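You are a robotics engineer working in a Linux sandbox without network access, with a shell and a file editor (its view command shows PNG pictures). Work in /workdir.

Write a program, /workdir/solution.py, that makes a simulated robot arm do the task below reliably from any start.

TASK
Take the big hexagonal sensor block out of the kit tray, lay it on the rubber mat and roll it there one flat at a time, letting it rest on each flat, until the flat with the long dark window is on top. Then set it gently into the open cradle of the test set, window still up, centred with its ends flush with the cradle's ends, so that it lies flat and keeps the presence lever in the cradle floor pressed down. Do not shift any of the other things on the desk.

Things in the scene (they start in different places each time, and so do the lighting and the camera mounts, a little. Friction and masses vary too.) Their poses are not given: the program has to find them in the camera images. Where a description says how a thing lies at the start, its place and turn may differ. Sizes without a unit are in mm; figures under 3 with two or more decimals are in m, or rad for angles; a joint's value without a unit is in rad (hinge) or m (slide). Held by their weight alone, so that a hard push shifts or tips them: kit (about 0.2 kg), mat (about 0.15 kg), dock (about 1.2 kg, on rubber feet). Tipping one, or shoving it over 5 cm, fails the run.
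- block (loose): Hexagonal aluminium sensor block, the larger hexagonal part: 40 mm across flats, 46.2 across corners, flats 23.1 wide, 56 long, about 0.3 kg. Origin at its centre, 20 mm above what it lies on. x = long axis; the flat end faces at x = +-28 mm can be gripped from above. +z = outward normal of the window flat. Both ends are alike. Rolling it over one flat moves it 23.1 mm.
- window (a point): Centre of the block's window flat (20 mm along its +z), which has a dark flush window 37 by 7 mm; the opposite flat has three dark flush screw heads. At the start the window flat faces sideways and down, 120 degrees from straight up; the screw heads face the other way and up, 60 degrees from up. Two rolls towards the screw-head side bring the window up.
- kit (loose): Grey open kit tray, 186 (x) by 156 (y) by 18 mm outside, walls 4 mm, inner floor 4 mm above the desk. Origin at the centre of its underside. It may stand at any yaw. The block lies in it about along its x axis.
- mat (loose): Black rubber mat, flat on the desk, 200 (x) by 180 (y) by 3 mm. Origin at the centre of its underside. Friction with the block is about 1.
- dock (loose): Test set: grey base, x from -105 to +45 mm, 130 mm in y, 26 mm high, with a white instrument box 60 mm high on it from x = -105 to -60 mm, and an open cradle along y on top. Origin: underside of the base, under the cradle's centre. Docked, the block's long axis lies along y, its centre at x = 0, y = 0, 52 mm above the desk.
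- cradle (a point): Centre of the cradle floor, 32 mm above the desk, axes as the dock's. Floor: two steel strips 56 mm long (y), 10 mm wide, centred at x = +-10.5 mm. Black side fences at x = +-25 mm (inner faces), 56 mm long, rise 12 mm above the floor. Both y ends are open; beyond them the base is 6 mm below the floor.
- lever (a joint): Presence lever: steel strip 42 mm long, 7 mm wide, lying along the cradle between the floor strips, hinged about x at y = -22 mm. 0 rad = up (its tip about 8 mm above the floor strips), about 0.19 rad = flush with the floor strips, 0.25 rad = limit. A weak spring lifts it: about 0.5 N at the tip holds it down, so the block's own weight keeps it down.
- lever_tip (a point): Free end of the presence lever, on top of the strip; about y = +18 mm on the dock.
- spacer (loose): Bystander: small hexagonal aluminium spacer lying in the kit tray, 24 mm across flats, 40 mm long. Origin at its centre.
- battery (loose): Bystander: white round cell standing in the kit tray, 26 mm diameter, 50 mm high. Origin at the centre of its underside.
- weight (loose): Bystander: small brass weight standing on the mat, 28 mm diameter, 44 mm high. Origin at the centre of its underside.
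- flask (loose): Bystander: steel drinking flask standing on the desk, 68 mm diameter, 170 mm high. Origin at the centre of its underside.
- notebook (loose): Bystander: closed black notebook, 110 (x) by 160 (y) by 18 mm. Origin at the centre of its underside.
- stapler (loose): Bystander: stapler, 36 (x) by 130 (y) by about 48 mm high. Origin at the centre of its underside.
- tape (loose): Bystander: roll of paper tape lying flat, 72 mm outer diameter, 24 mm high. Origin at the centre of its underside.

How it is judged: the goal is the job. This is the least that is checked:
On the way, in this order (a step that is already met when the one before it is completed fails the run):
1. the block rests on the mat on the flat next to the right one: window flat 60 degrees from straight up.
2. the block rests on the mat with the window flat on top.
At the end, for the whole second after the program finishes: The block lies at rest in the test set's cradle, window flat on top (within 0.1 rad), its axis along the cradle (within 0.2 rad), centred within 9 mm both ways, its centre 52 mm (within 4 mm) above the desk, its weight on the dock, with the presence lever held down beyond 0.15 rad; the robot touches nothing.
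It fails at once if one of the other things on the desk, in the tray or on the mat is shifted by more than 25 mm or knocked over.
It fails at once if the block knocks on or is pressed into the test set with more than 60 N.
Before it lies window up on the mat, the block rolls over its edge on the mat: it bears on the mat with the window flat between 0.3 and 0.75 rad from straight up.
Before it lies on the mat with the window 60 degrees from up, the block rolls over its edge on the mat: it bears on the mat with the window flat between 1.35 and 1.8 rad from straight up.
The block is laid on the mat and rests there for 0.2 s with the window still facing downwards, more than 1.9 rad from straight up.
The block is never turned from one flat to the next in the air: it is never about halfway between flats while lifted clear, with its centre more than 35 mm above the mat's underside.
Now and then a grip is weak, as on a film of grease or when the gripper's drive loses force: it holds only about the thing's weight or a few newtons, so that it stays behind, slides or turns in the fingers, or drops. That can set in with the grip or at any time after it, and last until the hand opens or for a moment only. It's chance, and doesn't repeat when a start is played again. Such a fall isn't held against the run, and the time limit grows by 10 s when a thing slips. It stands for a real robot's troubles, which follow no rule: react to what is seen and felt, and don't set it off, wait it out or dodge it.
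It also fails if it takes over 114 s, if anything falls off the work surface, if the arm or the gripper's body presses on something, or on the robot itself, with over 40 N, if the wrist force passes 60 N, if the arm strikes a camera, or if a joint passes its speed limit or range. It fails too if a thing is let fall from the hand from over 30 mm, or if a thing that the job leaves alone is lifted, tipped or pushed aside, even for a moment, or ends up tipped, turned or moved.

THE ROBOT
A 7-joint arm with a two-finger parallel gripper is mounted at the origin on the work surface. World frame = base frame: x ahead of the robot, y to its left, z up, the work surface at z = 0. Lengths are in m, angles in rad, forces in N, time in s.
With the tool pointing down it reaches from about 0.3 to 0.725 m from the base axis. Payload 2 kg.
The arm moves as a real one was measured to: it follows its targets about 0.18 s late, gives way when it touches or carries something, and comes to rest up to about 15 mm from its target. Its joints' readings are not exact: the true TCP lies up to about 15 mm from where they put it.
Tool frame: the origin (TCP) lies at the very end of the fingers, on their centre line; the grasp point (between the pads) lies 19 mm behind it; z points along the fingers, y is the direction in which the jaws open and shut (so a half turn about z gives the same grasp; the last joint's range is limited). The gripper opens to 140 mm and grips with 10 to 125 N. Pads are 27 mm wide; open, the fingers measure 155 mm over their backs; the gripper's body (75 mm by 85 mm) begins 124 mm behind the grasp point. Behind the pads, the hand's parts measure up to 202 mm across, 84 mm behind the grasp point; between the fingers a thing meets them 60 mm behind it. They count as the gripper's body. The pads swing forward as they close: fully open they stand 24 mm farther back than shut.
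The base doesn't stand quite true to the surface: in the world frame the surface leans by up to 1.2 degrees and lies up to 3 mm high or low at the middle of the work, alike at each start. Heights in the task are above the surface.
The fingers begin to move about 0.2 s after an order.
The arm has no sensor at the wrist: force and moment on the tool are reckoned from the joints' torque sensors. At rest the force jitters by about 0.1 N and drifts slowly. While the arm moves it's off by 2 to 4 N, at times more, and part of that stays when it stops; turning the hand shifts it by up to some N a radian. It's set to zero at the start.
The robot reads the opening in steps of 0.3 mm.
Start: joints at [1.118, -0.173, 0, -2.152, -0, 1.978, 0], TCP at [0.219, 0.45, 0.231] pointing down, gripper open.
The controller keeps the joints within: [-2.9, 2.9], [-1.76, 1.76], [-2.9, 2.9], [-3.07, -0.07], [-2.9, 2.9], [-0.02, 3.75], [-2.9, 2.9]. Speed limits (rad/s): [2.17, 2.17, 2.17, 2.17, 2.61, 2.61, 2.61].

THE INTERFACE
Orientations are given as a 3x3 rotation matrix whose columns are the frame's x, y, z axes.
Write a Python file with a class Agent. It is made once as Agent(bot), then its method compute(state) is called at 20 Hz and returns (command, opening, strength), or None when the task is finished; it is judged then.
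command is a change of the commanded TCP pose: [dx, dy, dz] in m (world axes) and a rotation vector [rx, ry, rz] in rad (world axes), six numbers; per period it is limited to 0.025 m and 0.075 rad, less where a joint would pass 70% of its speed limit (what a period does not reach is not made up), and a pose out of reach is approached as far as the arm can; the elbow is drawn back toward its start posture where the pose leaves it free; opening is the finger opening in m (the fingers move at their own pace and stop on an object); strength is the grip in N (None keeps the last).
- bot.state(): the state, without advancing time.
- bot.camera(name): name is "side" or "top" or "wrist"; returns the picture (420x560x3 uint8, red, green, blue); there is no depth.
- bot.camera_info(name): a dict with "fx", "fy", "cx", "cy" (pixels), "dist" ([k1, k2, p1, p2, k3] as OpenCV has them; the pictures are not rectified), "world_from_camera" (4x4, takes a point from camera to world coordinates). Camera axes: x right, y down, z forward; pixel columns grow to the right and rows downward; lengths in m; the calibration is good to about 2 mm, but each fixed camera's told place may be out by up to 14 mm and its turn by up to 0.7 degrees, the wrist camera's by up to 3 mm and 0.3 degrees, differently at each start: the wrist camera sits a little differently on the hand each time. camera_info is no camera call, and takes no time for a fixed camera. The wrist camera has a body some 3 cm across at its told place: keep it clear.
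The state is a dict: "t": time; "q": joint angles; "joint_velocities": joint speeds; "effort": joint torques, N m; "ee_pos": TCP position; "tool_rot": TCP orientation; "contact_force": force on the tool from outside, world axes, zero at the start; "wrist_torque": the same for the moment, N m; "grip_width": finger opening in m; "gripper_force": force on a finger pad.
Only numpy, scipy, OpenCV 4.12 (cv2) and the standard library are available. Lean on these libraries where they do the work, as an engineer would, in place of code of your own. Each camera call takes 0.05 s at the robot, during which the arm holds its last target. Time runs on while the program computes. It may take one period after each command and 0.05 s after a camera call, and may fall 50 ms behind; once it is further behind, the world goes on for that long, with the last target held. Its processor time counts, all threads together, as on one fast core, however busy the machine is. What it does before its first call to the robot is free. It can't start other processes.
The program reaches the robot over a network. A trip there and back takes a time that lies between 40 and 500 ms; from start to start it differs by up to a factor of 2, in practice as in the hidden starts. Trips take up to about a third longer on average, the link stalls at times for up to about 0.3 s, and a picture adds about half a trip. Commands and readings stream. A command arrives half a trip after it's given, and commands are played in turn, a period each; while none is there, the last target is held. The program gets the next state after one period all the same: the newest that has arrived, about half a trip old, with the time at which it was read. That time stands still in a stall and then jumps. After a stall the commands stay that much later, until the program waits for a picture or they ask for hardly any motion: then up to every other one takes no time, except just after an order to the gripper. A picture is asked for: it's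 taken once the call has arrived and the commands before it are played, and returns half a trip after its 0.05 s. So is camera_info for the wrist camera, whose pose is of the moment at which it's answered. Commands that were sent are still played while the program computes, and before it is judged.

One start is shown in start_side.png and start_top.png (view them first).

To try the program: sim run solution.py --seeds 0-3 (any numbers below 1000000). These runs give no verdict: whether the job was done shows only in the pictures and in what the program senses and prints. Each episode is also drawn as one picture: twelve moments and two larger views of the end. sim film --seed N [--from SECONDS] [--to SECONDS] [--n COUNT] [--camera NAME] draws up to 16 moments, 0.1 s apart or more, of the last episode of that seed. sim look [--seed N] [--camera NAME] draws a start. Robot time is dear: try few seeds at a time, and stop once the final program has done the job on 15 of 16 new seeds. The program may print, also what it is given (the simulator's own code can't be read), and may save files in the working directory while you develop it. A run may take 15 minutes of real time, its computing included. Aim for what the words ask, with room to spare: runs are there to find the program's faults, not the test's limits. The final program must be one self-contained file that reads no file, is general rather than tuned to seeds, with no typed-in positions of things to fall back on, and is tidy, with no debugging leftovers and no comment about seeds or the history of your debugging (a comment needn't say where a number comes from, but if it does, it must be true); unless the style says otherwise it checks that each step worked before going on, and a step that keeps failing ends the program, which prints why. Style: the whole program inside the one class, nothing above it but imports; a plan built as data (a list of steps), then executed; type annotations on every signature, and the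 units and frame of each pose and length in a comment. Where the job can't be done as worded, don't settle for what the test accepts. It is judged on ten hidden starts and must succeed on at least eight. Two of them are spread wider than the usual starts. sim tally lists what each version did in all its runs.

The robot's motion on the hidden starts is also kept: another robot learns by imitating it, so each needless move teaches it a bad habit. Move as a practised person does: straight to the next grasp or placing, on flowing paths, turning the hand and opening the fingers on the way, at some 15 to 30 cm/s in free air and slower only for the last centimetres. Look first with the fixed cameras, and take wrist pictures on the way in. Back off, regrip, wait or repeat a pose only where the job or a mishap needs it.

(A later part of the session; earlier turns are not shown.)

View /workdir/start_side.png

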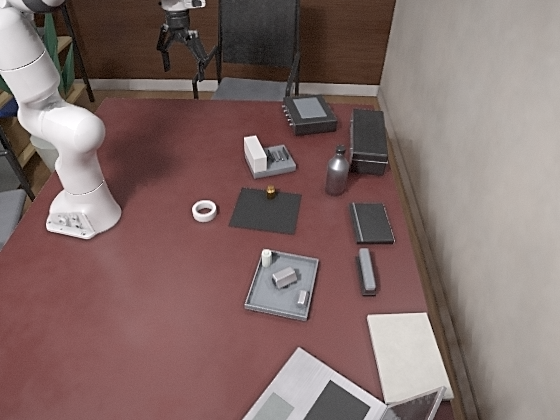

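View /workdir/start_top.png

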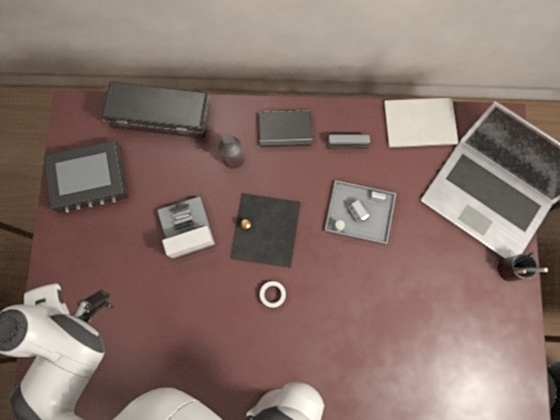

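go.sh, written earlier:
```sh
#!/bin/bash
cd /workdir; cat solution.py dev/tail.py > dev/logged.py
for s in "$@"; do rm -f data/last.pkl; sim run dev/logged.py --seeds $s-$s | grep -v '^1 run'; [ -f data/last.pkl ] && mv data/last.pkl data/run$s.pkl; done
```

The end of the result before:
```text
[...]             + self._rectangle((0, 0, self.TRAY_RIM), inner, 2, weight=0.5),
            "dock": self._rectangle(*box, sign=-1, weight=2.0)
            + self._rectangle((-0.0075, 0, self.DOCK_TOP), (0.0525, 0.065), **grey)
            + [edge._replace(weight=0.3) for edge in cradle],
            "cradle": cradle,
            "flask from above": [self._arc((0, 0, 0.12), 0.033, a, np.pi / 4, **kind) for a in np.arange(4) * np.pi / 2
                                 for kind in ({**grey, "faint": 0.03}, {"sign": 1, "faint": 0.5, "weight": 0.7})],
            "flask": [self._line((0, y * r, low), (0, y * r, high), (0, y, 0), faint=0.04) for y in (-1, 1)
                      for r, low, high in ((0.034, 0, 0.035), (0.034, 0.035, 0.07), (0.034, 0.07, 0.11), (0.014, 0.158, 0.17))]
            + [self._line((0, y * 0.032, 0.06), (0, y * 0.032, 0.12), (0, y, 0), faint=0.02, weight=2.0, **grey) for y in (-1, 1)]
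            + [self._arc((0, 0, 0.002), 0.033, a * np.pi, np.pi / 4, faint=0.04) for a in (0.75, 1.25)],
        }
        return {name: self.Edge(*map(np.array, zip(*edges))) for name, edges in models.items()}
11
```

```bash
cd /workdir; PYTHONPATH=dev python3 - <<'E'
from ed import *
rep("Callable, Iterator,","Callable, Generator,")
rep("Motion = Iterator[np.ndarray]  # one TCP command per period\n    Prior = Callable[[np.ndarray], Any]  # poses","Motion = Generator[np.ndarray, None, Any]   # yields one TCP command per period\n    Prior = Callable[[np.ndarray], np.ndarray]  # poses")
rep("""    that grips its ends share their yaw, and rolling towards +x adds to the lean of both.
""","""    that grips its ends share their yaw, and rolling towards +x adds to the lean of both.
    Five-term reaches, steps and spreads are in the terms of a pose: (m, m, m, rad, rad), world axes.
""")
rep("""        sign: Any            # +1: higher on the side `across` points to, -1: lower, 0: either
        layer: Any
        weight: Any
""","""        sign: Any            # +1: higher on the side `across` points to, -1: lower, 0: either
        layer: Any           # BRIGHTNESS or REDNESS
        weight: Any          # its share in the model's score
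""")
between("    # Sizes of the things, m.","    # The hand's work.",'''    # Sizes of the things, m, each in its own frame: half sides along x and y, heights above the desk.
    APOTHEM, SIDE, LENGTH = 0.020, 0.0231, 0.056  # the block's
    MAT_HALF, MAT_TOP = (0.100, 0.090), 0.003
    TRAY_HALF, TRAY_RIM, TRAY_FLOOR = (0.093, 0.078), 0.018, 0.004
    DOCK_TOP, CRADLE_FLOOR, BOX_TOP = 0.026, 0.032, 0.086
    FLAT = np.pi / 3  # rad from one flat to the next

''')
rep("CLEAR = 0.075        # m, TCP height above which it may move sideways among the small things","CLEAR = 0.055        # m, world z of the TCP below which it moves only up and down when travelling")
rep("# m, TCP height for wrist pictures","# m, world z of the TCP for carrying and for wrist pictures")
rep("(self.CLEAR - 0.02, self.LOOK + rise) if end[2] < self.CLEAR else ()","(self.CLEAR, self.LOOK + rise) if end[2] < self.CLEAR + 0.02 else ()")
between("        self.flasks = np.zeros((2, 5))","        self.job = self._execute()",'''        self.flasks = np.zeros((2, 5))  # the flask's two likeliest places; both are kept clear of
        self.seen = False               # whether the wrist camera has seen the block since it last moved
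        self.astray = False             # whether it may lie well away from where it is thought to be
        self.in_hand = np.eye(4)        # the held block in the hand's frame, m
        self.lens: dict = {}            # the wrist camera's calibration
        self.mount = np.eye(4)          # the wrist camera in the tool frame, m

        # Motion: the pose wanted of the hand, and what is commanded to get it there; world frame.
        self.target = self._hand()
        self.trail = deque([self.target] * 13, maxlen=13)  # past targets, reaching back beyond the lag
        self.joints = self.state["q"]   # joint angles that the target stands for, rad
        self.sent_position = self.state["ee_pos"].copy()
        self.sent_turn = Rotation.from_matrix(self.state["tool_rot"])
        self.trim = np.zeros(6)         # learnt offset of the command, m and rad
        self.sliding = np.zeros(7)      # direction in which each joint last moved, -1 to 1
        self.lift = 0.0                 # upward force asked of the arm, N
        self.applied = 0.0              # the same, ramped, N
        self.felt = deque([0.0] * 8, maxlen=8)  # the last readings of the upward force on the tool, N
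        self.touching = False           # whether contact, not the trim, decides where the hand is
        self.holding = False
        self.opening = self.state["grip_width"]  # m, as ordered
''')
rep('''            yield from self._follow(self._route(self._shifted(self._level(expected, self.LOOK), (0.015 + back, 0, back))))
''','''            above = self._shifted(self._level(expected, self.LOOK), (0.015 + back, 0, back))  # hand frame, m
            yield from self._follow(self._route(above))
''')
rep('if self._place(expected) == "tray":','if not self.astray:')
rep("(0.04, 0.04, 0.02, 0.04, 0), (0.005","(0.05, 0.05, 0.02, 0.04, 0), (0.005")
rep('''        path = self._curve([self.target, self._raised(goal, 0.045), self._raised(goal, 0.03), self._raised(goal, 0.012)])
''','''        path = self._curve([self.target] + [self._raised(goal, height) for height in (0.045, 0.03, 0.012)])  # m
''')
rep("above = self._shifted(self._level(self.dock, self.LOOK), (0.02, 0, 0))\n","above = self._shifted(self._level(self.dock, self.LOOK), (0.02, 0, 0))  # dock frame, m: the cradle shows\n")
between("        middle = np.array([0.56","    def _wrist_view",'''        middle = np.array([0.56, 0, 0, 0, 0])  # of the space within the arm's reach, world
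        cells = self._grid(self._raised(middle, 0.03), (0.26, 0.5, 0, 0, 0), (0.004, 0.004, 1, 1, 1))
        brass = self._sample(top, cv2.blur(top.rgb[..., 1] - top.rgb[..., 2], (5, 5)), cells)
        near = np.linalg.norm(cells - cells[np.argmax(brass)], axis=1) < 0.03
        self.weight = cells[near & (brass > 0.7 * brass.max())].mean(axis=0) * (1, 1, 0, 0, 0)

        # The mat lies under the brass weight.
        rough = (0.01, 0.01, 0, 0.1, 0)
        grid = self._grid(self.weight, (0.11, 0.11, 0, np.pi / 2, 0), (0.013, 0.013, 1, 0.16, 1))
        self.mat = self._require(top, "mat", grid, rough, (0.01, 0.004))

        # The test set and the tray are among the other grey patches within reach.
        cells = self._grid(middle, (0.26, 0.56, 0, 0, 0), (0.015, 0.015, 1, 1, 1))
        redness = self._sample(top, cv2.blur(np.vsplit(top.layers, 2)[self.REDNESS], (13, 13)), cells)
        cells = cells[(redness < 0.6 * np.median(redness)) & (np.hypot(cells[:, 0], cells[:, 1]) < 0.78)
                      & (self._margin(cells, self.mat, self.MAT_HALF) < -0.02)]
        grid = self._at_yaws(cells, np.arange(-np.pi, np.pi, 0.17))
        self.dock = self._require(top, "dock", grid, rough, (0.011, 0.004))
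        cells = cells[np.linalg.norm((cells - self.dock)[:, :2], axis=1) > 0.11]
        self.tray = self._require(top, "tray", self._at_yaws(cells, np.arange(0, np.pi, 0.17)), rough, (0.011, 0.003))

        def window_not_down(poses: np.ndarray) -> np.ndarray:
            return ~np.isclose(np.abs(poses[..., 4]), 2 * self.FLAT)

        grid = self._grid(self._raised(self.tray, self.TRAY_FLOOR + self.APOTHEM),
                          (0.04, 0.04, 0, np.pi / 2, 0), (0.004, 0.004, 1, 0.2, 1))
        self.block, _ = self._match_block(top, grid, (0.003, 0.003, 0, 0.1, 0), (0.0035, 0.0028), window_not_down)
        self._see_flask(top, side, self._grid(middle + (0.08, 0, 0, 0, 0), (0.33, 0.55, 0, 0, 0),
                                              (0.007, 0.007, 1, 1, 1)))

    def _see_flask(self, top: View, side: View, cells: np.ndarray) -> None:
        """Seeks the faint flask among the poses in both pictures at once; the mat ties the two together."""
        grid = self._grid(self.mat, (0.05, 0.05, 0, 0, 0), (0.01, 0.01, 1, 1, 1))
        skew = (self._match(side, "mat", grid, (0.01, 0.01, 0, 0.1, 0), (0.01, 0.004))[0] - self.mat) * (1, 1, 0, 0, 0)
        for thing in (self.mat, self.dock, self.tray):
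            cells = cells[np.linalg.norm((cells - thing)[:, :2], axis=1) > 0.085]
        cells = cells[np.argsort(-self._score(top, "flask from above", cells, 0.008))[:400]]
        finer = self._grid(np.zeros(5), (0.005, 0.005, 0, 0, 0), (0.0025, 0.005, 1, 1, 1))
        cells = (cells[:, None] + finer).reshape(-1, 5)
        cells[:, 3] = np.arctan2(cells[:, 1] - side.pose[1, 3], cells[:, 0] - side.pose[0, 3])
        both = self._score(top, "flask from above", cells, 0.008) + self._score(side, "flask", cells + skew, 0.004)
        best = cells[np.argmax(both)]
        rivals = np.where(np.linalg.norm((cells - best)[:, :2], axis=1) > 0.08, both, -np.inf)
        self.flasks = np.array([best, cells[np.argmax(rivals)] if rivals.max() > both.max() - 0.08 else best])

''')
between("    def _varied(","    # ---------------------------------------------------------------- seeing things",'''    def _at_yaws(self, poses: np.ndarray, yaws: np.ndarray) -> np.ndarray:
        """Every pose at each of the yaws."""
        turned = np.repeat(poses, len(yaws), axis=0)
        turned[:, 3] = np.tile(yaws, len(poses))
        return turned

''')
rep('''    def _see_desk(self, top: View, side: View) -> None:
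''','''    def _see_desk(self, top: View, side: View) -> None:
        """Sets the poses of all the things that matter from the two pictures."""
''')
rep('''        block, _ = self._match_block(view, resting(near, 0.03, 0.003), (0.002, 0.002, 0.0015, 0.04, 0), (0.0022, 0.0009), prior)
''','''        block, _ = self._match_block(view, resting(near, 0.03, 0.003), (0.002, 0.002, 0.0015, 0.04, 0),
                                     (0.0022, 0.0009), prior)
''')
rep('''            scores.append(evidence * np.clip((to_eye @ model.normal.T - 0.1) / 0.45, 0, 1) @ model.weight / model.weight.sum())
''','''            shown = np.clip((to_eye @ model.normal.T - 0.1) / 0.45, 0, 1)
            scores.append(evidence * shown @ model.weight / model.weight.sum())
''')
rep('''               gaps: tuple[float, float], prior: Prior = lambda poses: 0.0,
               keep: int = 16) -> tuple[np.ndarray, float]:
        """Best pose and its score: the best few of `poses` are jittered ever more finely, and thinned."""
        scores = self._score(view, name, poses, gaps[0]) - prior(poses)
        poses = poses[np.argsort(-scores)[:keep]]
''','''               gaps: tuple[float, float], prior: Optional[Prior] = None, keep: int = 16) -> tuple[np.ndarray, float]:
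        """Best pose and its score.

        The best `keep` of `poses` are jittered by `spread`, then ever more finely, and thinned,
        while the gap (m) narrows from the first of `gaps` to the second.
        """
        def merit(tried: np.ndarray, gap: float) -> np.ndarray:
            return self._score(view, name, tried, gap) - (prior(tried) if prior else 0.0)

        poses = poses[np.argsort(-merit(poses, gaps[0]))[:keep]]
''')
rep("scores = self._score(view, name, tried.reshape(-1, 5), gap).reshape(len(poses), count) - prior(tried)","scores = merit(tried.reshape(-1, 5), gap).reshape(len(poses), count)")
rep('''                 gaps: tuple[float, float]) -> np.ndarray:
''','''                 gaps: tuple[float, float]) -> np.ndarray:
        """The pose of a thing that the job cannot do without."""
''')
rep('''        share = (np''','''        """A straight edge between two points of the object's frame, m."""
        share = (np''')
rep('''        return self.Edge(points, np.tile(across, (self.SAMPLES, 1)), np.array([0, 0, 1]), sign, layer, weight, doubt, faint)
''','''        up = np.array([0, 0, 1])
        return self.Edge(points, np.tile(across, (self.SAMPLES, 1)), up, sign, layer, weight, doubt, faint)
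''')
rep('''y * np.pi / 2, 1.0, weight=2.0, **dark) for y in (-1, 1)]''','''y * np.pi / 2, 1.0, weight=2.0, **dark)
                   for y in (-1, 1)]''')
rep('"""Each thing\'s edges in its own frame, stacked."""','"""Each thing\'s edges in its own frame (m), stacked."""')
between('''            "flask": [self._line''',"        }\n        return {name",'''            "flask": flask,
''')
rep("        models = {\n",'''        flask = [self._arc((0, 0, 0.002), 0.033, a * np.pi, np.pi / 4, faint=0.04) for a in (0.75, 1.25)]
        for y in (-1, 1):  # its outline as seen along +x: radius, lowest and highest z of each stretch
            flask += [self._line((0, y * r, low), (0, y * r, high), (0, y, 0), faint=0.04) for r, low, high in
                      ((0.034, 0, 0.035), (0.034, 0.035, 0.07), (0.034, 0.07, 0.11), (0.014, 0.158, 0.17))]
            flask += [self._line((0, y * 0.032, 0.06), (0, y * 0.032, 0.12), (0, y, 0), faint=0.02, weight=2.0, **grey)]
        models = {
''')
save()
E
awk 'length>120{print FILENAME": "FNR": "length}' solution.py; sed -n 292,520p solution.py; python3 dev/t_top.py | cut -c1-150 | tail -24 | awk '{print $1,$2,$13,$14,$15,$16}' | paste - - -
```

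```bash
cd /workdir; echo "lay_on_mat/follow 14" > data/fault.txt; dev/go.sh 10; rm data/fault.txt; dev/go.sh 13 15 18 20 22 | grep -v "done:\|printed"; python3 dev/sum.py 13 15 18 20 22; python3 dev/t_roll.py 13 15 18 20 22 2>/dev/null
```

View /workdir/m.png

```text
solution.py: 474: 121
        while self.target[2] > lowest:
            if not (yield from self._tick(self._raised(self.target, -self.CREEP * self.PERIOD))):
                continue
            heights.append(self.state["ee_pos"][2])
            forces.append(self.state["contact_force"][2])
            borne = np.mean(forces[-2:]) - np.median(forces[:8])
            stalled = len(forces) > 4 and heights[0] - heights[-1] < self.CREEP * self.PERIOD
            if borne > 10 or (borne > 0.8 * self.WEIGHT and stalled):
                self.touching = True
                yield from self._tick(self._raised(self.target, heights[-1] - self.target[2]))
                return
            self.touching = borne > self.WEIGHT
        raise self.Mishap("the block was not felt to touch down")

    # ---------------------------------------------------------------- where things are and go

    def _turns(self, block: np.ndarray) -> int:
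        """Flats by which the window is turned from the top towards +x, -3 to 2."""
        return (round(block[4] / self.FLAT) + 3) % 6 - 3

    def _flats(self, block: np.ndarray) -> int:
        return abs(self._turns(block))

    def _roll_goal(self, flats: int) -> int:
        """The nearer of the two turns that leave the window `flats` from the top."""
        return flats if self._turns(self.block) > 0 else -flats

    def _seat(self) -> np.ndarray:
        """Pose of the docked block."""
        return self._raised(self.dock, self.CRADLE_FLOOR + self.APOTHEM)

    def _margin(self, poses: np.ndarray, thing: np.ndarray, half: Sequence[float]) -> np.ndarray:
        """How far inside the rectangle of half sides `half` about `thing` each pose lies, m."""
        local = (poses[..., :2] - thing[:2]) @ self._frames(thing)[:2, :2]
        return (half - np.abs(local)).min(axis=-1)

    def _floor(self, poses: np.ndarray) -> np.ndarray:
        """Height of what lies under each pose, m."""
        return np.select(
            [self._margin(poses, self.dock, (0.025, 0.03)) > 0,
             self._margin(poses, self._shifted(self.dock, (-0.03, 0, 0)), (0.075, 0.065)) > 0,
             self._margin(poses, self.tray, self.TRAY_HALF) > 0,
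             self._margin(poses, self.mat, self.MAT_HALF) > 0],
            [self.dock[2] + self.CRADLE_FLOOR, self.dock[2] + self.DOCK_TOP,
             self.tray[2] + self.TRAY_FLOOR, self.mat[2] + self.MAT_TOP], self.mat[2])

    def _place(self, block: np.ndarray) -> str:
        seat = self._facing(self._seat(), block[3])
        if self._margin(block, seat, (0.006, 0.006)) > 0 and abs(block[3] - seat[3]) < 0.1:
            return "cradle"
        if self._margin(block, self.mat, self.MAT_HALF) > 0.02:
            return "mat"
        return "tray" if self._margin(block, self.tray, self.TRAY_HALF) > 0 else "elsewhere"

    def _grasp(self, block: np.ndarray, lean: float) -> np.ndarray:
        """Hand pose that takes the block by its ends."""
        return self._shifted(np.append(block[:4], lean), (0, 0, -self.DEPTH))

    def _hand_for(self, block: np.ndarray) -> np.ndarray:
        """Hand pose that puts the held block at the given pose."""
        return self._pose(self._frames(block) @ np.linalg.inv(self.in_hand), block[3])

    def _reachable_yaw(self, pose: np.ndarray, wish: float) -> float:
        """Of the pose's yaw and its half turns, the nearest to `wish` that suits the last joint."""
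        yaws = pose[3] + np.pi * np.arange(-3, 4)
        yaws = yaws[np.abs(yaws - np.arctan2(pose[1], pose[0])) < 2.0]
        return yaws[np.argmin(np.abs(yaws - wish))]

    def _outwards(self, blocks: np.ndarray, way: float) -> np.ndarray:
        """Cosine between the direction away from the base and that of a roll towards `way` * x."""
        return way * np.cos(blocks[..., 3] - np.arctan2(blocks[..., 1], blocks[..., 0]))

    def _clearance(self, hands: np.ndarray, opening: float) -> np.ndarray:
        """Gap between the hand (as balls) and the tall things (as cylinders) at each pose, m."""
        pad = opening / 2
        finger = [(0, pad, 0.012, 0.017), (0, pad + 0.008, 0.045, 0.018), (0, pad + 0.02, 0.08, 0.022),
                  (0, 0.055, 0.115, 0.028)]
        balls = np.array(finger + [(x, -y, z, r) for x, y, z, r in finger] +  # x, y, z, radius; hand frame
                         [(0, 0, 0.012, 0.025), (0, 0, 0.17, 0.055), (0, 0, 0.22, 0.05), (0, 0, 0.28, 0.06),
                          (0, 0, 0.35, 0.07), (*self.mount[:3, 3] * (1, -1, -1), 0.025)])
        box = [(*self._shifted(self.dock, (-0.083, y, 0))[:2], self.BOX_TOP, 0.03) for y in (-0.045, 0, 0.045)]
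        flasks = [(*flask[:2], 0.17, 0.036) for flask in self.flasks]
        tall = np.array(box + flasks + [(*self.weight[:2], 0.047, 0.014)])  # x, y, top, radius
        frames = self._frames(hands)
        x, y, z = np.moveaxis(frames[..., :3, :3] @ balls[:, :3].T + frames[..., :3, 3:], -2, 0)[..., None]
        beside = np.hypot(x - tall[:, 0], y - tall[:, 1]) - tall[:, 3]
        gaps = np.hypot(np.maximum(beside, 0), np.maximum(z - tall[:, 2], 0)) - balls[:, 3:]
        return gaps.min(axis=(-2, -1))

    def _roll_room(self, spots: np.ndarray, flats: int) -> np.ndarray:
        """Room to spare, m, for rolling the block from each spot to `flats` and on to window up."""
        now = self._turns(self.block)
        stops = (now, self._roll_goal(flats), 0)
        heading = np.c_[np.cos(spots[:, 3]), np.sin(spots[:, 3])]
        room = []
        for turns, lean in itertools.product((min(stops), max(stops)), (-self.FLAT / 2, self.FLAT / 2)):
            hands = np.c_[spots[:, :2] + heading * (turns - now) * self.SIDE,
                          spots[:, 2] - self.DEPTH, spots[:, 3], np.full(len(spots), lean)]
            wrist = (self._frames(hands) @ (0, 0, self.TCP_TO_WRIST, 1))[:, :3] - (0, 0, self.LINKS[0][1])
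            reach = np.linalg.norm(wrist, axis=1)
            twist = np.abs(spots[:, 3] - np.arctan2(spots[:, 1], spots[:, 0]))
            room += [self._clearance(hands, self.OPEN) - 0.006, 0.75 - reach, reach - 0.33, (2.0 - twist) * 0.15]
            for side in (-0.02, 0.02):  # near the ends of the edge that the block rolls over
                corner = hands[:, :2] + heading * np.sign(lean) * self.SIDE / 2 + side * heading[:, ::-1] * (-1, 1)
                room.append(self._margin(corner, self.mat, self.MAT_HALF))
        return np.min(room, axis=0)

    def _can_roll(self, flats: int) -> bool:
        return self._place(self.block) == "mat" and self._roll_room(self.block[None], flats)[0] > 0

    def _choose_spot(self, flats: int) -> np.ndarray:
        """Where to lay the block: with room to roll it, across the arm, and with little turning of the hand."""
        centre = self._raised(self.mat, self.MAT_TOP + self.APOTHEM)
        centre[3:] = np.arctan2(centre[1], centre[0]), self._turns(self.block) * self.FLAT
        spots = self._grid(centre, (0.06, 0.06, 0, 1.8, 0), (0.012, 0.012, 1, 0.2, 1))
        room = self._roll_room(spots, flats)
        turning = np.abs(spots[:, 3] - self.target[3]) + np.abs(spots[:, 3] - self.dock[3])
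        outwards = self._outwards(spots, -np.sign(self._turns(self.block)))
        best = np.argmax(np.minimum(room, 0.035) + 0.05 * room - 0.003 * turning - 0.008 * outwards * (outwards + 0.5))
        if room[best] < 0.005:
            raise self.Stop("there is no room to roll the block on the mat")
        return spots[best]

    def _route(self, goal: np.ndarray) -> np.ndarray:
        """The shortest of a family of arcs to `goal` that keeps the hand clear of the tall things."""
        start = self.target
        across = np.array([start[1] - goal[1], goal[0] - start[0], 0])
        across /= np.linalg.norm(across) + 0.01
        best, best_merit = None, -np.inf
        for rise, bow in itertools.product((0, 0.04, 0.1), (0, 0.07, -0.07, 0.15, -0.15)):
            def upright(end: np.ndarray) -> list[np.ndarray]:
                heights = (self.CLEAR, self.LOOK + rise) if end[2] < self.CLEAR + 0.02 else ()
                return [end] + [self._level(end, z) for z in heights if z > end[2]]
            out, back = upright(start), upright(goal)
            via = (out[-1] + back[-1]) / 2
            via[:3] += across * bow
            via[2] = max(via[2], self.LOOK + rise)
            path = self._curve(out + [via] + back[::-1])
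            gap = self._clearance(path, self.state["grip_width"] if self.holding else self.OPEN)
            wanted = np.minimum(0.04, np.minimum(gap[0], gap[-1]))
            merit = 20 * min(gap.min() - wanted, 0) - np.linalg.norm(np.diff(path[:, :3], axis=0), axis=1).sum()
            if merit > best_merit:
                best, best_merit = path, merit
        return best

    # ---------------------------------------------------------------- moving

    def _curve(self, corners: Sequence[np.ndarray]) -> np.ndarray:
        """Poses along a smooth curve from the first corner to the last, rounding the others."""
        degree = min(2, len(corners) - 1)
        knots = np.r_[[0] * degree, np.linspace(0, 1, len(corners) - degree + 1), [1] * degree]
        return BSpline(knots, np.array(corners), degree)(np.linspace(0, 1, 60))

    def _follow(self, path: np.ndarray, speed: float = SPEED, end_speed: float = 0.0) -> Motion:
        """Runs along the poses, speeding up and slowing down evenly, as fast as the joints allow."""
        along = np.r_[0, np.cumsum(np.linalg.norm(np.diff(path, axis=0) * self.LEVERS, axis=1))]

        def at(distance: float) -> np.ndarray:
            return np.array([np.interp(distance, along, term) for term in path.T])

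        done = now = 0.0
        while done < along[-1]:
            rates = np.linalg.pinv(self._jacobian(self.joints)) @ self._twist(at(done), at(done + 0.001)) / 0.001
            braking = np.sqrt(end_speed ** 2 + self.ACCEL * (along[-1] - done))
            now = min(speed, now + self.ACCEL * self.PERIOD, braking, *self.JOINT_SPEEDS / (np.abs(rates) + 1e-6))
            done += now * self.PERIOD
            yield from self._tick(at(done))

    def _await(self, across: float = np.inf, height: float = np.inf, pace: float = np.inf) -> Motion:
        """Holds, 1.5 s at most, until the hand is that near its target (m) and that slow (m/s)."""
        for _ in range(30):
            error = self._twist(self._hand(), self.target)
            speed = np.linalg.norm(self._velocity() * np.repeat([1, self.LEVERS[4]], 3))
            if np.linalg.norm(error[:2]) < across and abs(error[2]) < height and speed < pace:
                return
            yield from self._hold()

    def _hold(self) -> Motion:
        return (yield from self._tick(self.target))

    def _tick(self, pose: np.ndarray) -> Motion:
        """Commands one period towards `pose`; returns whether a fresh state came back."""
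        self.joints = self.state["q"] + np.linalg.pinv(self._jacobian(self.state["q"])) @ self._twist(self._hand(), pose)
        give = self._give(self._twist(self.target, pose))
        self.target = pose
        self.trail.append(pose)
        offset = give + self.trim
        turn = Rotation.from_rotvec(offset[3:]) * Rotation.from_matrix(self._frames(pose)[:3, :3] * (1, -1, -1))
        move, spin = pose[:3] + offset[:3] - self.sent_position, (turn * self.sent_turn.inv()).as_rotvec()
        move *= min(1, 0.022 / (np.linalg.norm(move) + 1e-9))
        spin *= min(1, 0.07 / (np.linalg.norm(spin) + 1e-9))
        self.sent_position += move
        self.sent_turn = Rotation.from_rotvec(spin) * self.sent_turn
        stamp = self.state["t"]
        yield np.r_[move, spin]

        if self.state["t"] <= stamp:
            return False
        self._learn_trim()
        self.felt.append(self.state["contact_force"][2])
        if self.holding:
            if self.state["grip_width"] < self.LENGTH - 0.005:
                raise self.Mishap("the block slipped out of the fingers")
            self.block = self._pose(self._frames(self._hand()) @ self.in_hand, self.target[3])
        return True

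    def _give(self, twist: np.ndarray) -> np.ndarray:
        """How far the command must lead the hand to beat joint friction and exert the wanted lift."""
        at_tcp, at_flange = self._jacobian(self.joints), self._jacobian(self.joints, self.TCP_TO_FLANGE)
        stiffness = np.diag(self.JOINT_STIFFNESS) + at_flange.T * self.FLANGE_STIFFNESS @ at_flange
        self.sliding = np.clip(self.sliding + np.clip(np.linalg.pinv(at_tcp) @ twist / 0.002, -0.35, 0.35), -1, 1)
        self.applied += np.clip(self.lift - self.applied, -1, 1)
        return at_tcp @ np.linalg.solve(stiffness, self.JOINT_FRICTION * self.sliding + at_tcp[2] * self.applied)

    def _learn_trim(self) -> None:
        """Integrates the hand's distance from where its targets were a lag ago."""
        hand, then = self._hand(), np.array(self.trail)[:8]
        nearest = then[np.argmin(np.linalg.norm((then - hand) * self.LEVERS, axis=1))]
        pace = np.linalg.norm((self.trail[-1] - self.trail[0]) * self.LEVERS) / (len(self.trail) * self.PERIOD)
        calm = 1 / (1 + (pace / 0.06) ** 2)
        change = 0.09 * calm * self._twist(hand, nearest) - 0.05 * (1 - calm) * self.trim
        if self.touching or self._blocked():
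            change[:3] = 0
        limit = np.repeat([0.012, 0.04], 3)
        wanted = self.trim + change
        self.trim = np.clip(wanted, -limit, limit)
        # More than friction explains is taken for motion that the controller did not make up.
        self.sent_position -= (wanted - self.trim)[:3]
        self.sent_turn = Rotation.from_rotvec((self.trim - wanted)[3:]) * self.sent_turn
Traceback (most recent call last):
  File "/workdir/dev/t_top.py", line 10, in <module>
    print(s,'%.2f'%(time.process_time()-t),sc,A._turns(A.block),A.flask[:2],A.mat[[0,1,3]],A.dock[[0,1,3]])
                                                                ^^^^^^^
AttributeError: 'Agent' object has no attribute 'flask'. Did you mean: 'flasks'?
```

```text
seed 10: ran (11.36 s, 0.23 s of it while the program computed)
  peaks (forces smoothed over 0.04 s; joint_speed as a share of its limit): {'wrist_N': 9.35, 'joint_speed': 0.45}
  printed:
      6.7 s  mishap: the block slipped out of the fingers
    Traceback (most recent call last):
      File "/workdir/dev/logged.py", line 878, in compute
        try: r=super().compute(st)
               ~~~~~~~~~~~~~~~^^^^
      File "/workdir/dev/logged.py", line 129, in compute
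        command = next(self.job, None)
      File "/workdir/dev/logged.py", line 138, in _execute
        yield from self._achieve(step)
      File "/workdir/dev/logged.py", line 147, in _achieve
        yield from self._find_block()
      File "/workdir/dev/logged.py", line 182, in _find_block
        self._see_block(view, 0.12 + back / 2 if self.astray else 0.03, np.pi / 2)
        ~~~~~~~~~~~~~~~^^^^^^^^^^^^^^^^^^^^^^^^^^^^^^^^^^^^^^^^^^^^^^^^^^^^^^^^^^^
      File "/workdir/dev/logged.py", line 691, in _see_block
        near, _ = self._match(view, "block shape", resting(near, reach, 0.004), (0.002, 0.002, 0, 0.05, 0),
                  ~~~~~~~~~~~^^^^^^^^^^^^^^^^^^^^^^^^^^^^^^^^^^^^^^^^^^^^^^^^^^^^^^^^^^^^^^^^^^^^^^^^^^^^^^
    TypeError: Agent._match() got an unexpected keyword argument 'keep'
    
        END rel [201.6 486.1  78.5] yaw 0.151
seed 10 drawn, picture: /workdir/pics/film_40_10.png
seed 13: ran (39.19 s, 0.3 s of it while the program computed)
  peaks (forces smoothed over 0.04 s; joint_speed as a share of its limit): {'wrist_N': 10.39, 'joint_speed': 0.45}
        END rel [2.7 1.5 1.3] yaw 0.009
seed 13 drawn, picture: /workdir/pics/film_41_13.png
seed 15: ran (33.33 s, 0.32 s of it while the program computed)
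  peaks (forces smoothed over 0.04 s; joint_speed as a share of its limit): {'wrist_N': 10.81, 'joint_speed': 0.4}
        END rel [0.2 0.1 0.4] yaw 0.005
seed 15 drawn, picture: /workdir/pics/film_42_15.png
seed 18: ran (33.63 s, 0.25 s of it while the program computed)
  peaks (forces smoothed over 0.04 s; joint_speed as a share of its limit): {'wrist_N': 8.99, 'joint_speed': 0.44}
        END rel [ 4.9 -3.8 -0.2] yaw 0.007
seed 18 drawn, picture: /workdir/pics/film_43_18.png
seed 20: ran (39.21 s, 0.23 s of it while the program computed)
  peaks (forces smoothed over 0.04 s; joint_speed as a share of its limit): {'wrist_N': 9.63, 'joint_speed': 0.5}
        END rel [-4.2 -2.2  1.2] yaw -0.000
seed 20 drawn, picture: /workdir/pics/film_44_20.png
seed 22: ran (35.35 s, 0.3 s of it while the program computed)
  peaks (forces smoothed over 0.04 s; joint_speed as a share of its limit): {'wrist_N': 10.8, 'joint_speed': 0.46}
        END rel [ 1.1 -1.  -0.5] yaw -0.009
seed 22 drawn, picture: /workdir/pics/film_45_22.png
13 T 36.6 mat moved [ 0.5  1.7 17.2] roll Fz [(0.5, 2.9), (2.0, 4.6)] scores t0.39 b0.16 b0.12 b0.27 b0.24 b0.19 w0.61 d0.37 c0.29 b0.24
   awaits [('roll/await', 0.4), ('roll/await', 0.6), ('lay_in_cradle/await', 1.5)]
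15 T 30.9 mat moved [ 2.1  0.3 -9.9] roll Fz [(3.4, 5.9), (3.4, 6.1)] scores t0.39 b0.20 b0.14 b0.15 b0.26 b0.17 w0.64 d0.49 c0.62 b0.26
   awaits [('roll/await', 0.3), ('roll/await', 0.35), ('lay_in_cradle/await', 0.2)]
18 T 31.4 mat moved [ -0.8  -0.7 -12.8] roll Fz [(1.2, 2.9), (-0.1, 2.6)] scores t0.38 b0.12 b0.15 b0.27 b0.26 b0.15 w0.62 d0.45 c0.31 b0.24
   awaits [('roll/await', 0.35), ('roll/await', 0.3), ('lay_in_cradle/await', 0.1)]
20 T 36.5 mat moved [ 0.4 -0.1 -0.8] roll Fz [(6.5, 8.0), (6.8, 8.1)] scores t0.29 b0.17 b0.16 b0.20 b0.26 b0.16 w0.61 d0.43 c0.34 b0.26
   awaits [('roll/await', 0.3), ('roll/await', 0.3), ('lay_in_cradle/await', 1.5)]
22 T 32.9 mat moved [ 0.1 -0.1  0.1] roll Fz [(2.0, 5.3), (1.4, 5.5)] scores t0.29 b0.19 b0.15 b0.24 b0.28 b0.19 w0.63 d0.49 c0.58 b0.25
   awaits [('roll/await', 0.3), ('roll/await', 0.4), ('lay_in_cradle/await', 0.2)]
13 r0.65 dir -1.44 base 0.8 [0.5 3.7 4.2 0.5 1.2 2.5 4.1] Fh max 10 T 2.3 err [ -4.  -4.  -9.  -2. -37.]
13 r0.65 dir -1.41 base -0.6 [4.  6.5 8.1 3.  4.9 4.2 4.8] Fh max 10 T 2.5 err [ -7.  -3.  -5.  -1. -40.]
15 r0.65 dir -1.53 base 1.2 [5.7 5.5 5.5 5.  3.7 4.4 5.7] Fh max 7 T 2.2 err [-5. -5. -5.  3. 46.]
15 r0.65 dir -1.49 base 0.3 [3.1 6.4 6.8 5.3 4.8 5.6 6.4] Fh max 9 T 2.2 err [-7. -2. -2.  7. 35.]
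18 r0.62 dir -1.38 base 1.0 [2.1 3.7 2.9 1.3 1.5 2.5 4.8] Fh max 6 T 2.2 err [ -3.  -4.  -7.  -6. -44.]
18 r0.63 dir -1.35 base 0.1 [2.5 4.3 3.4 1.1 2.9 4.3 6.1] Fh max 6 T 2.2 err [ -7.  -2.  -7.  -3. -39.]
20 r0.51 dir -2.14 base 0.5 [2.3 6.1 7.5 7.6 7.4 7.6 4. ] Fh max 7 T 2.3 err [-1.  1. -2.  2. 32.]
20 r0.50 dir -2.11 base -0.4 [5.6 7.8 7.8 9.2 8.6 9.6 5.5] Fh max 7 T 2.3 err [-3.  1. -1.  4. 37.]
22 r0.62 dir -1.73 base 1.8 [2.7 3.8 4.1 4.2 2.4 2.4 3. ] Fh max 7 T 2.2 err [-3. -1. -5.  1. 42.]
22 r0.62 dir -1.70 base 1.1 [3.4 6.3 5.1 5.4 2.7 2.9 3.9] Fh max 6 T 2.3 err [-5.  0. -3.  8. 30.]
```

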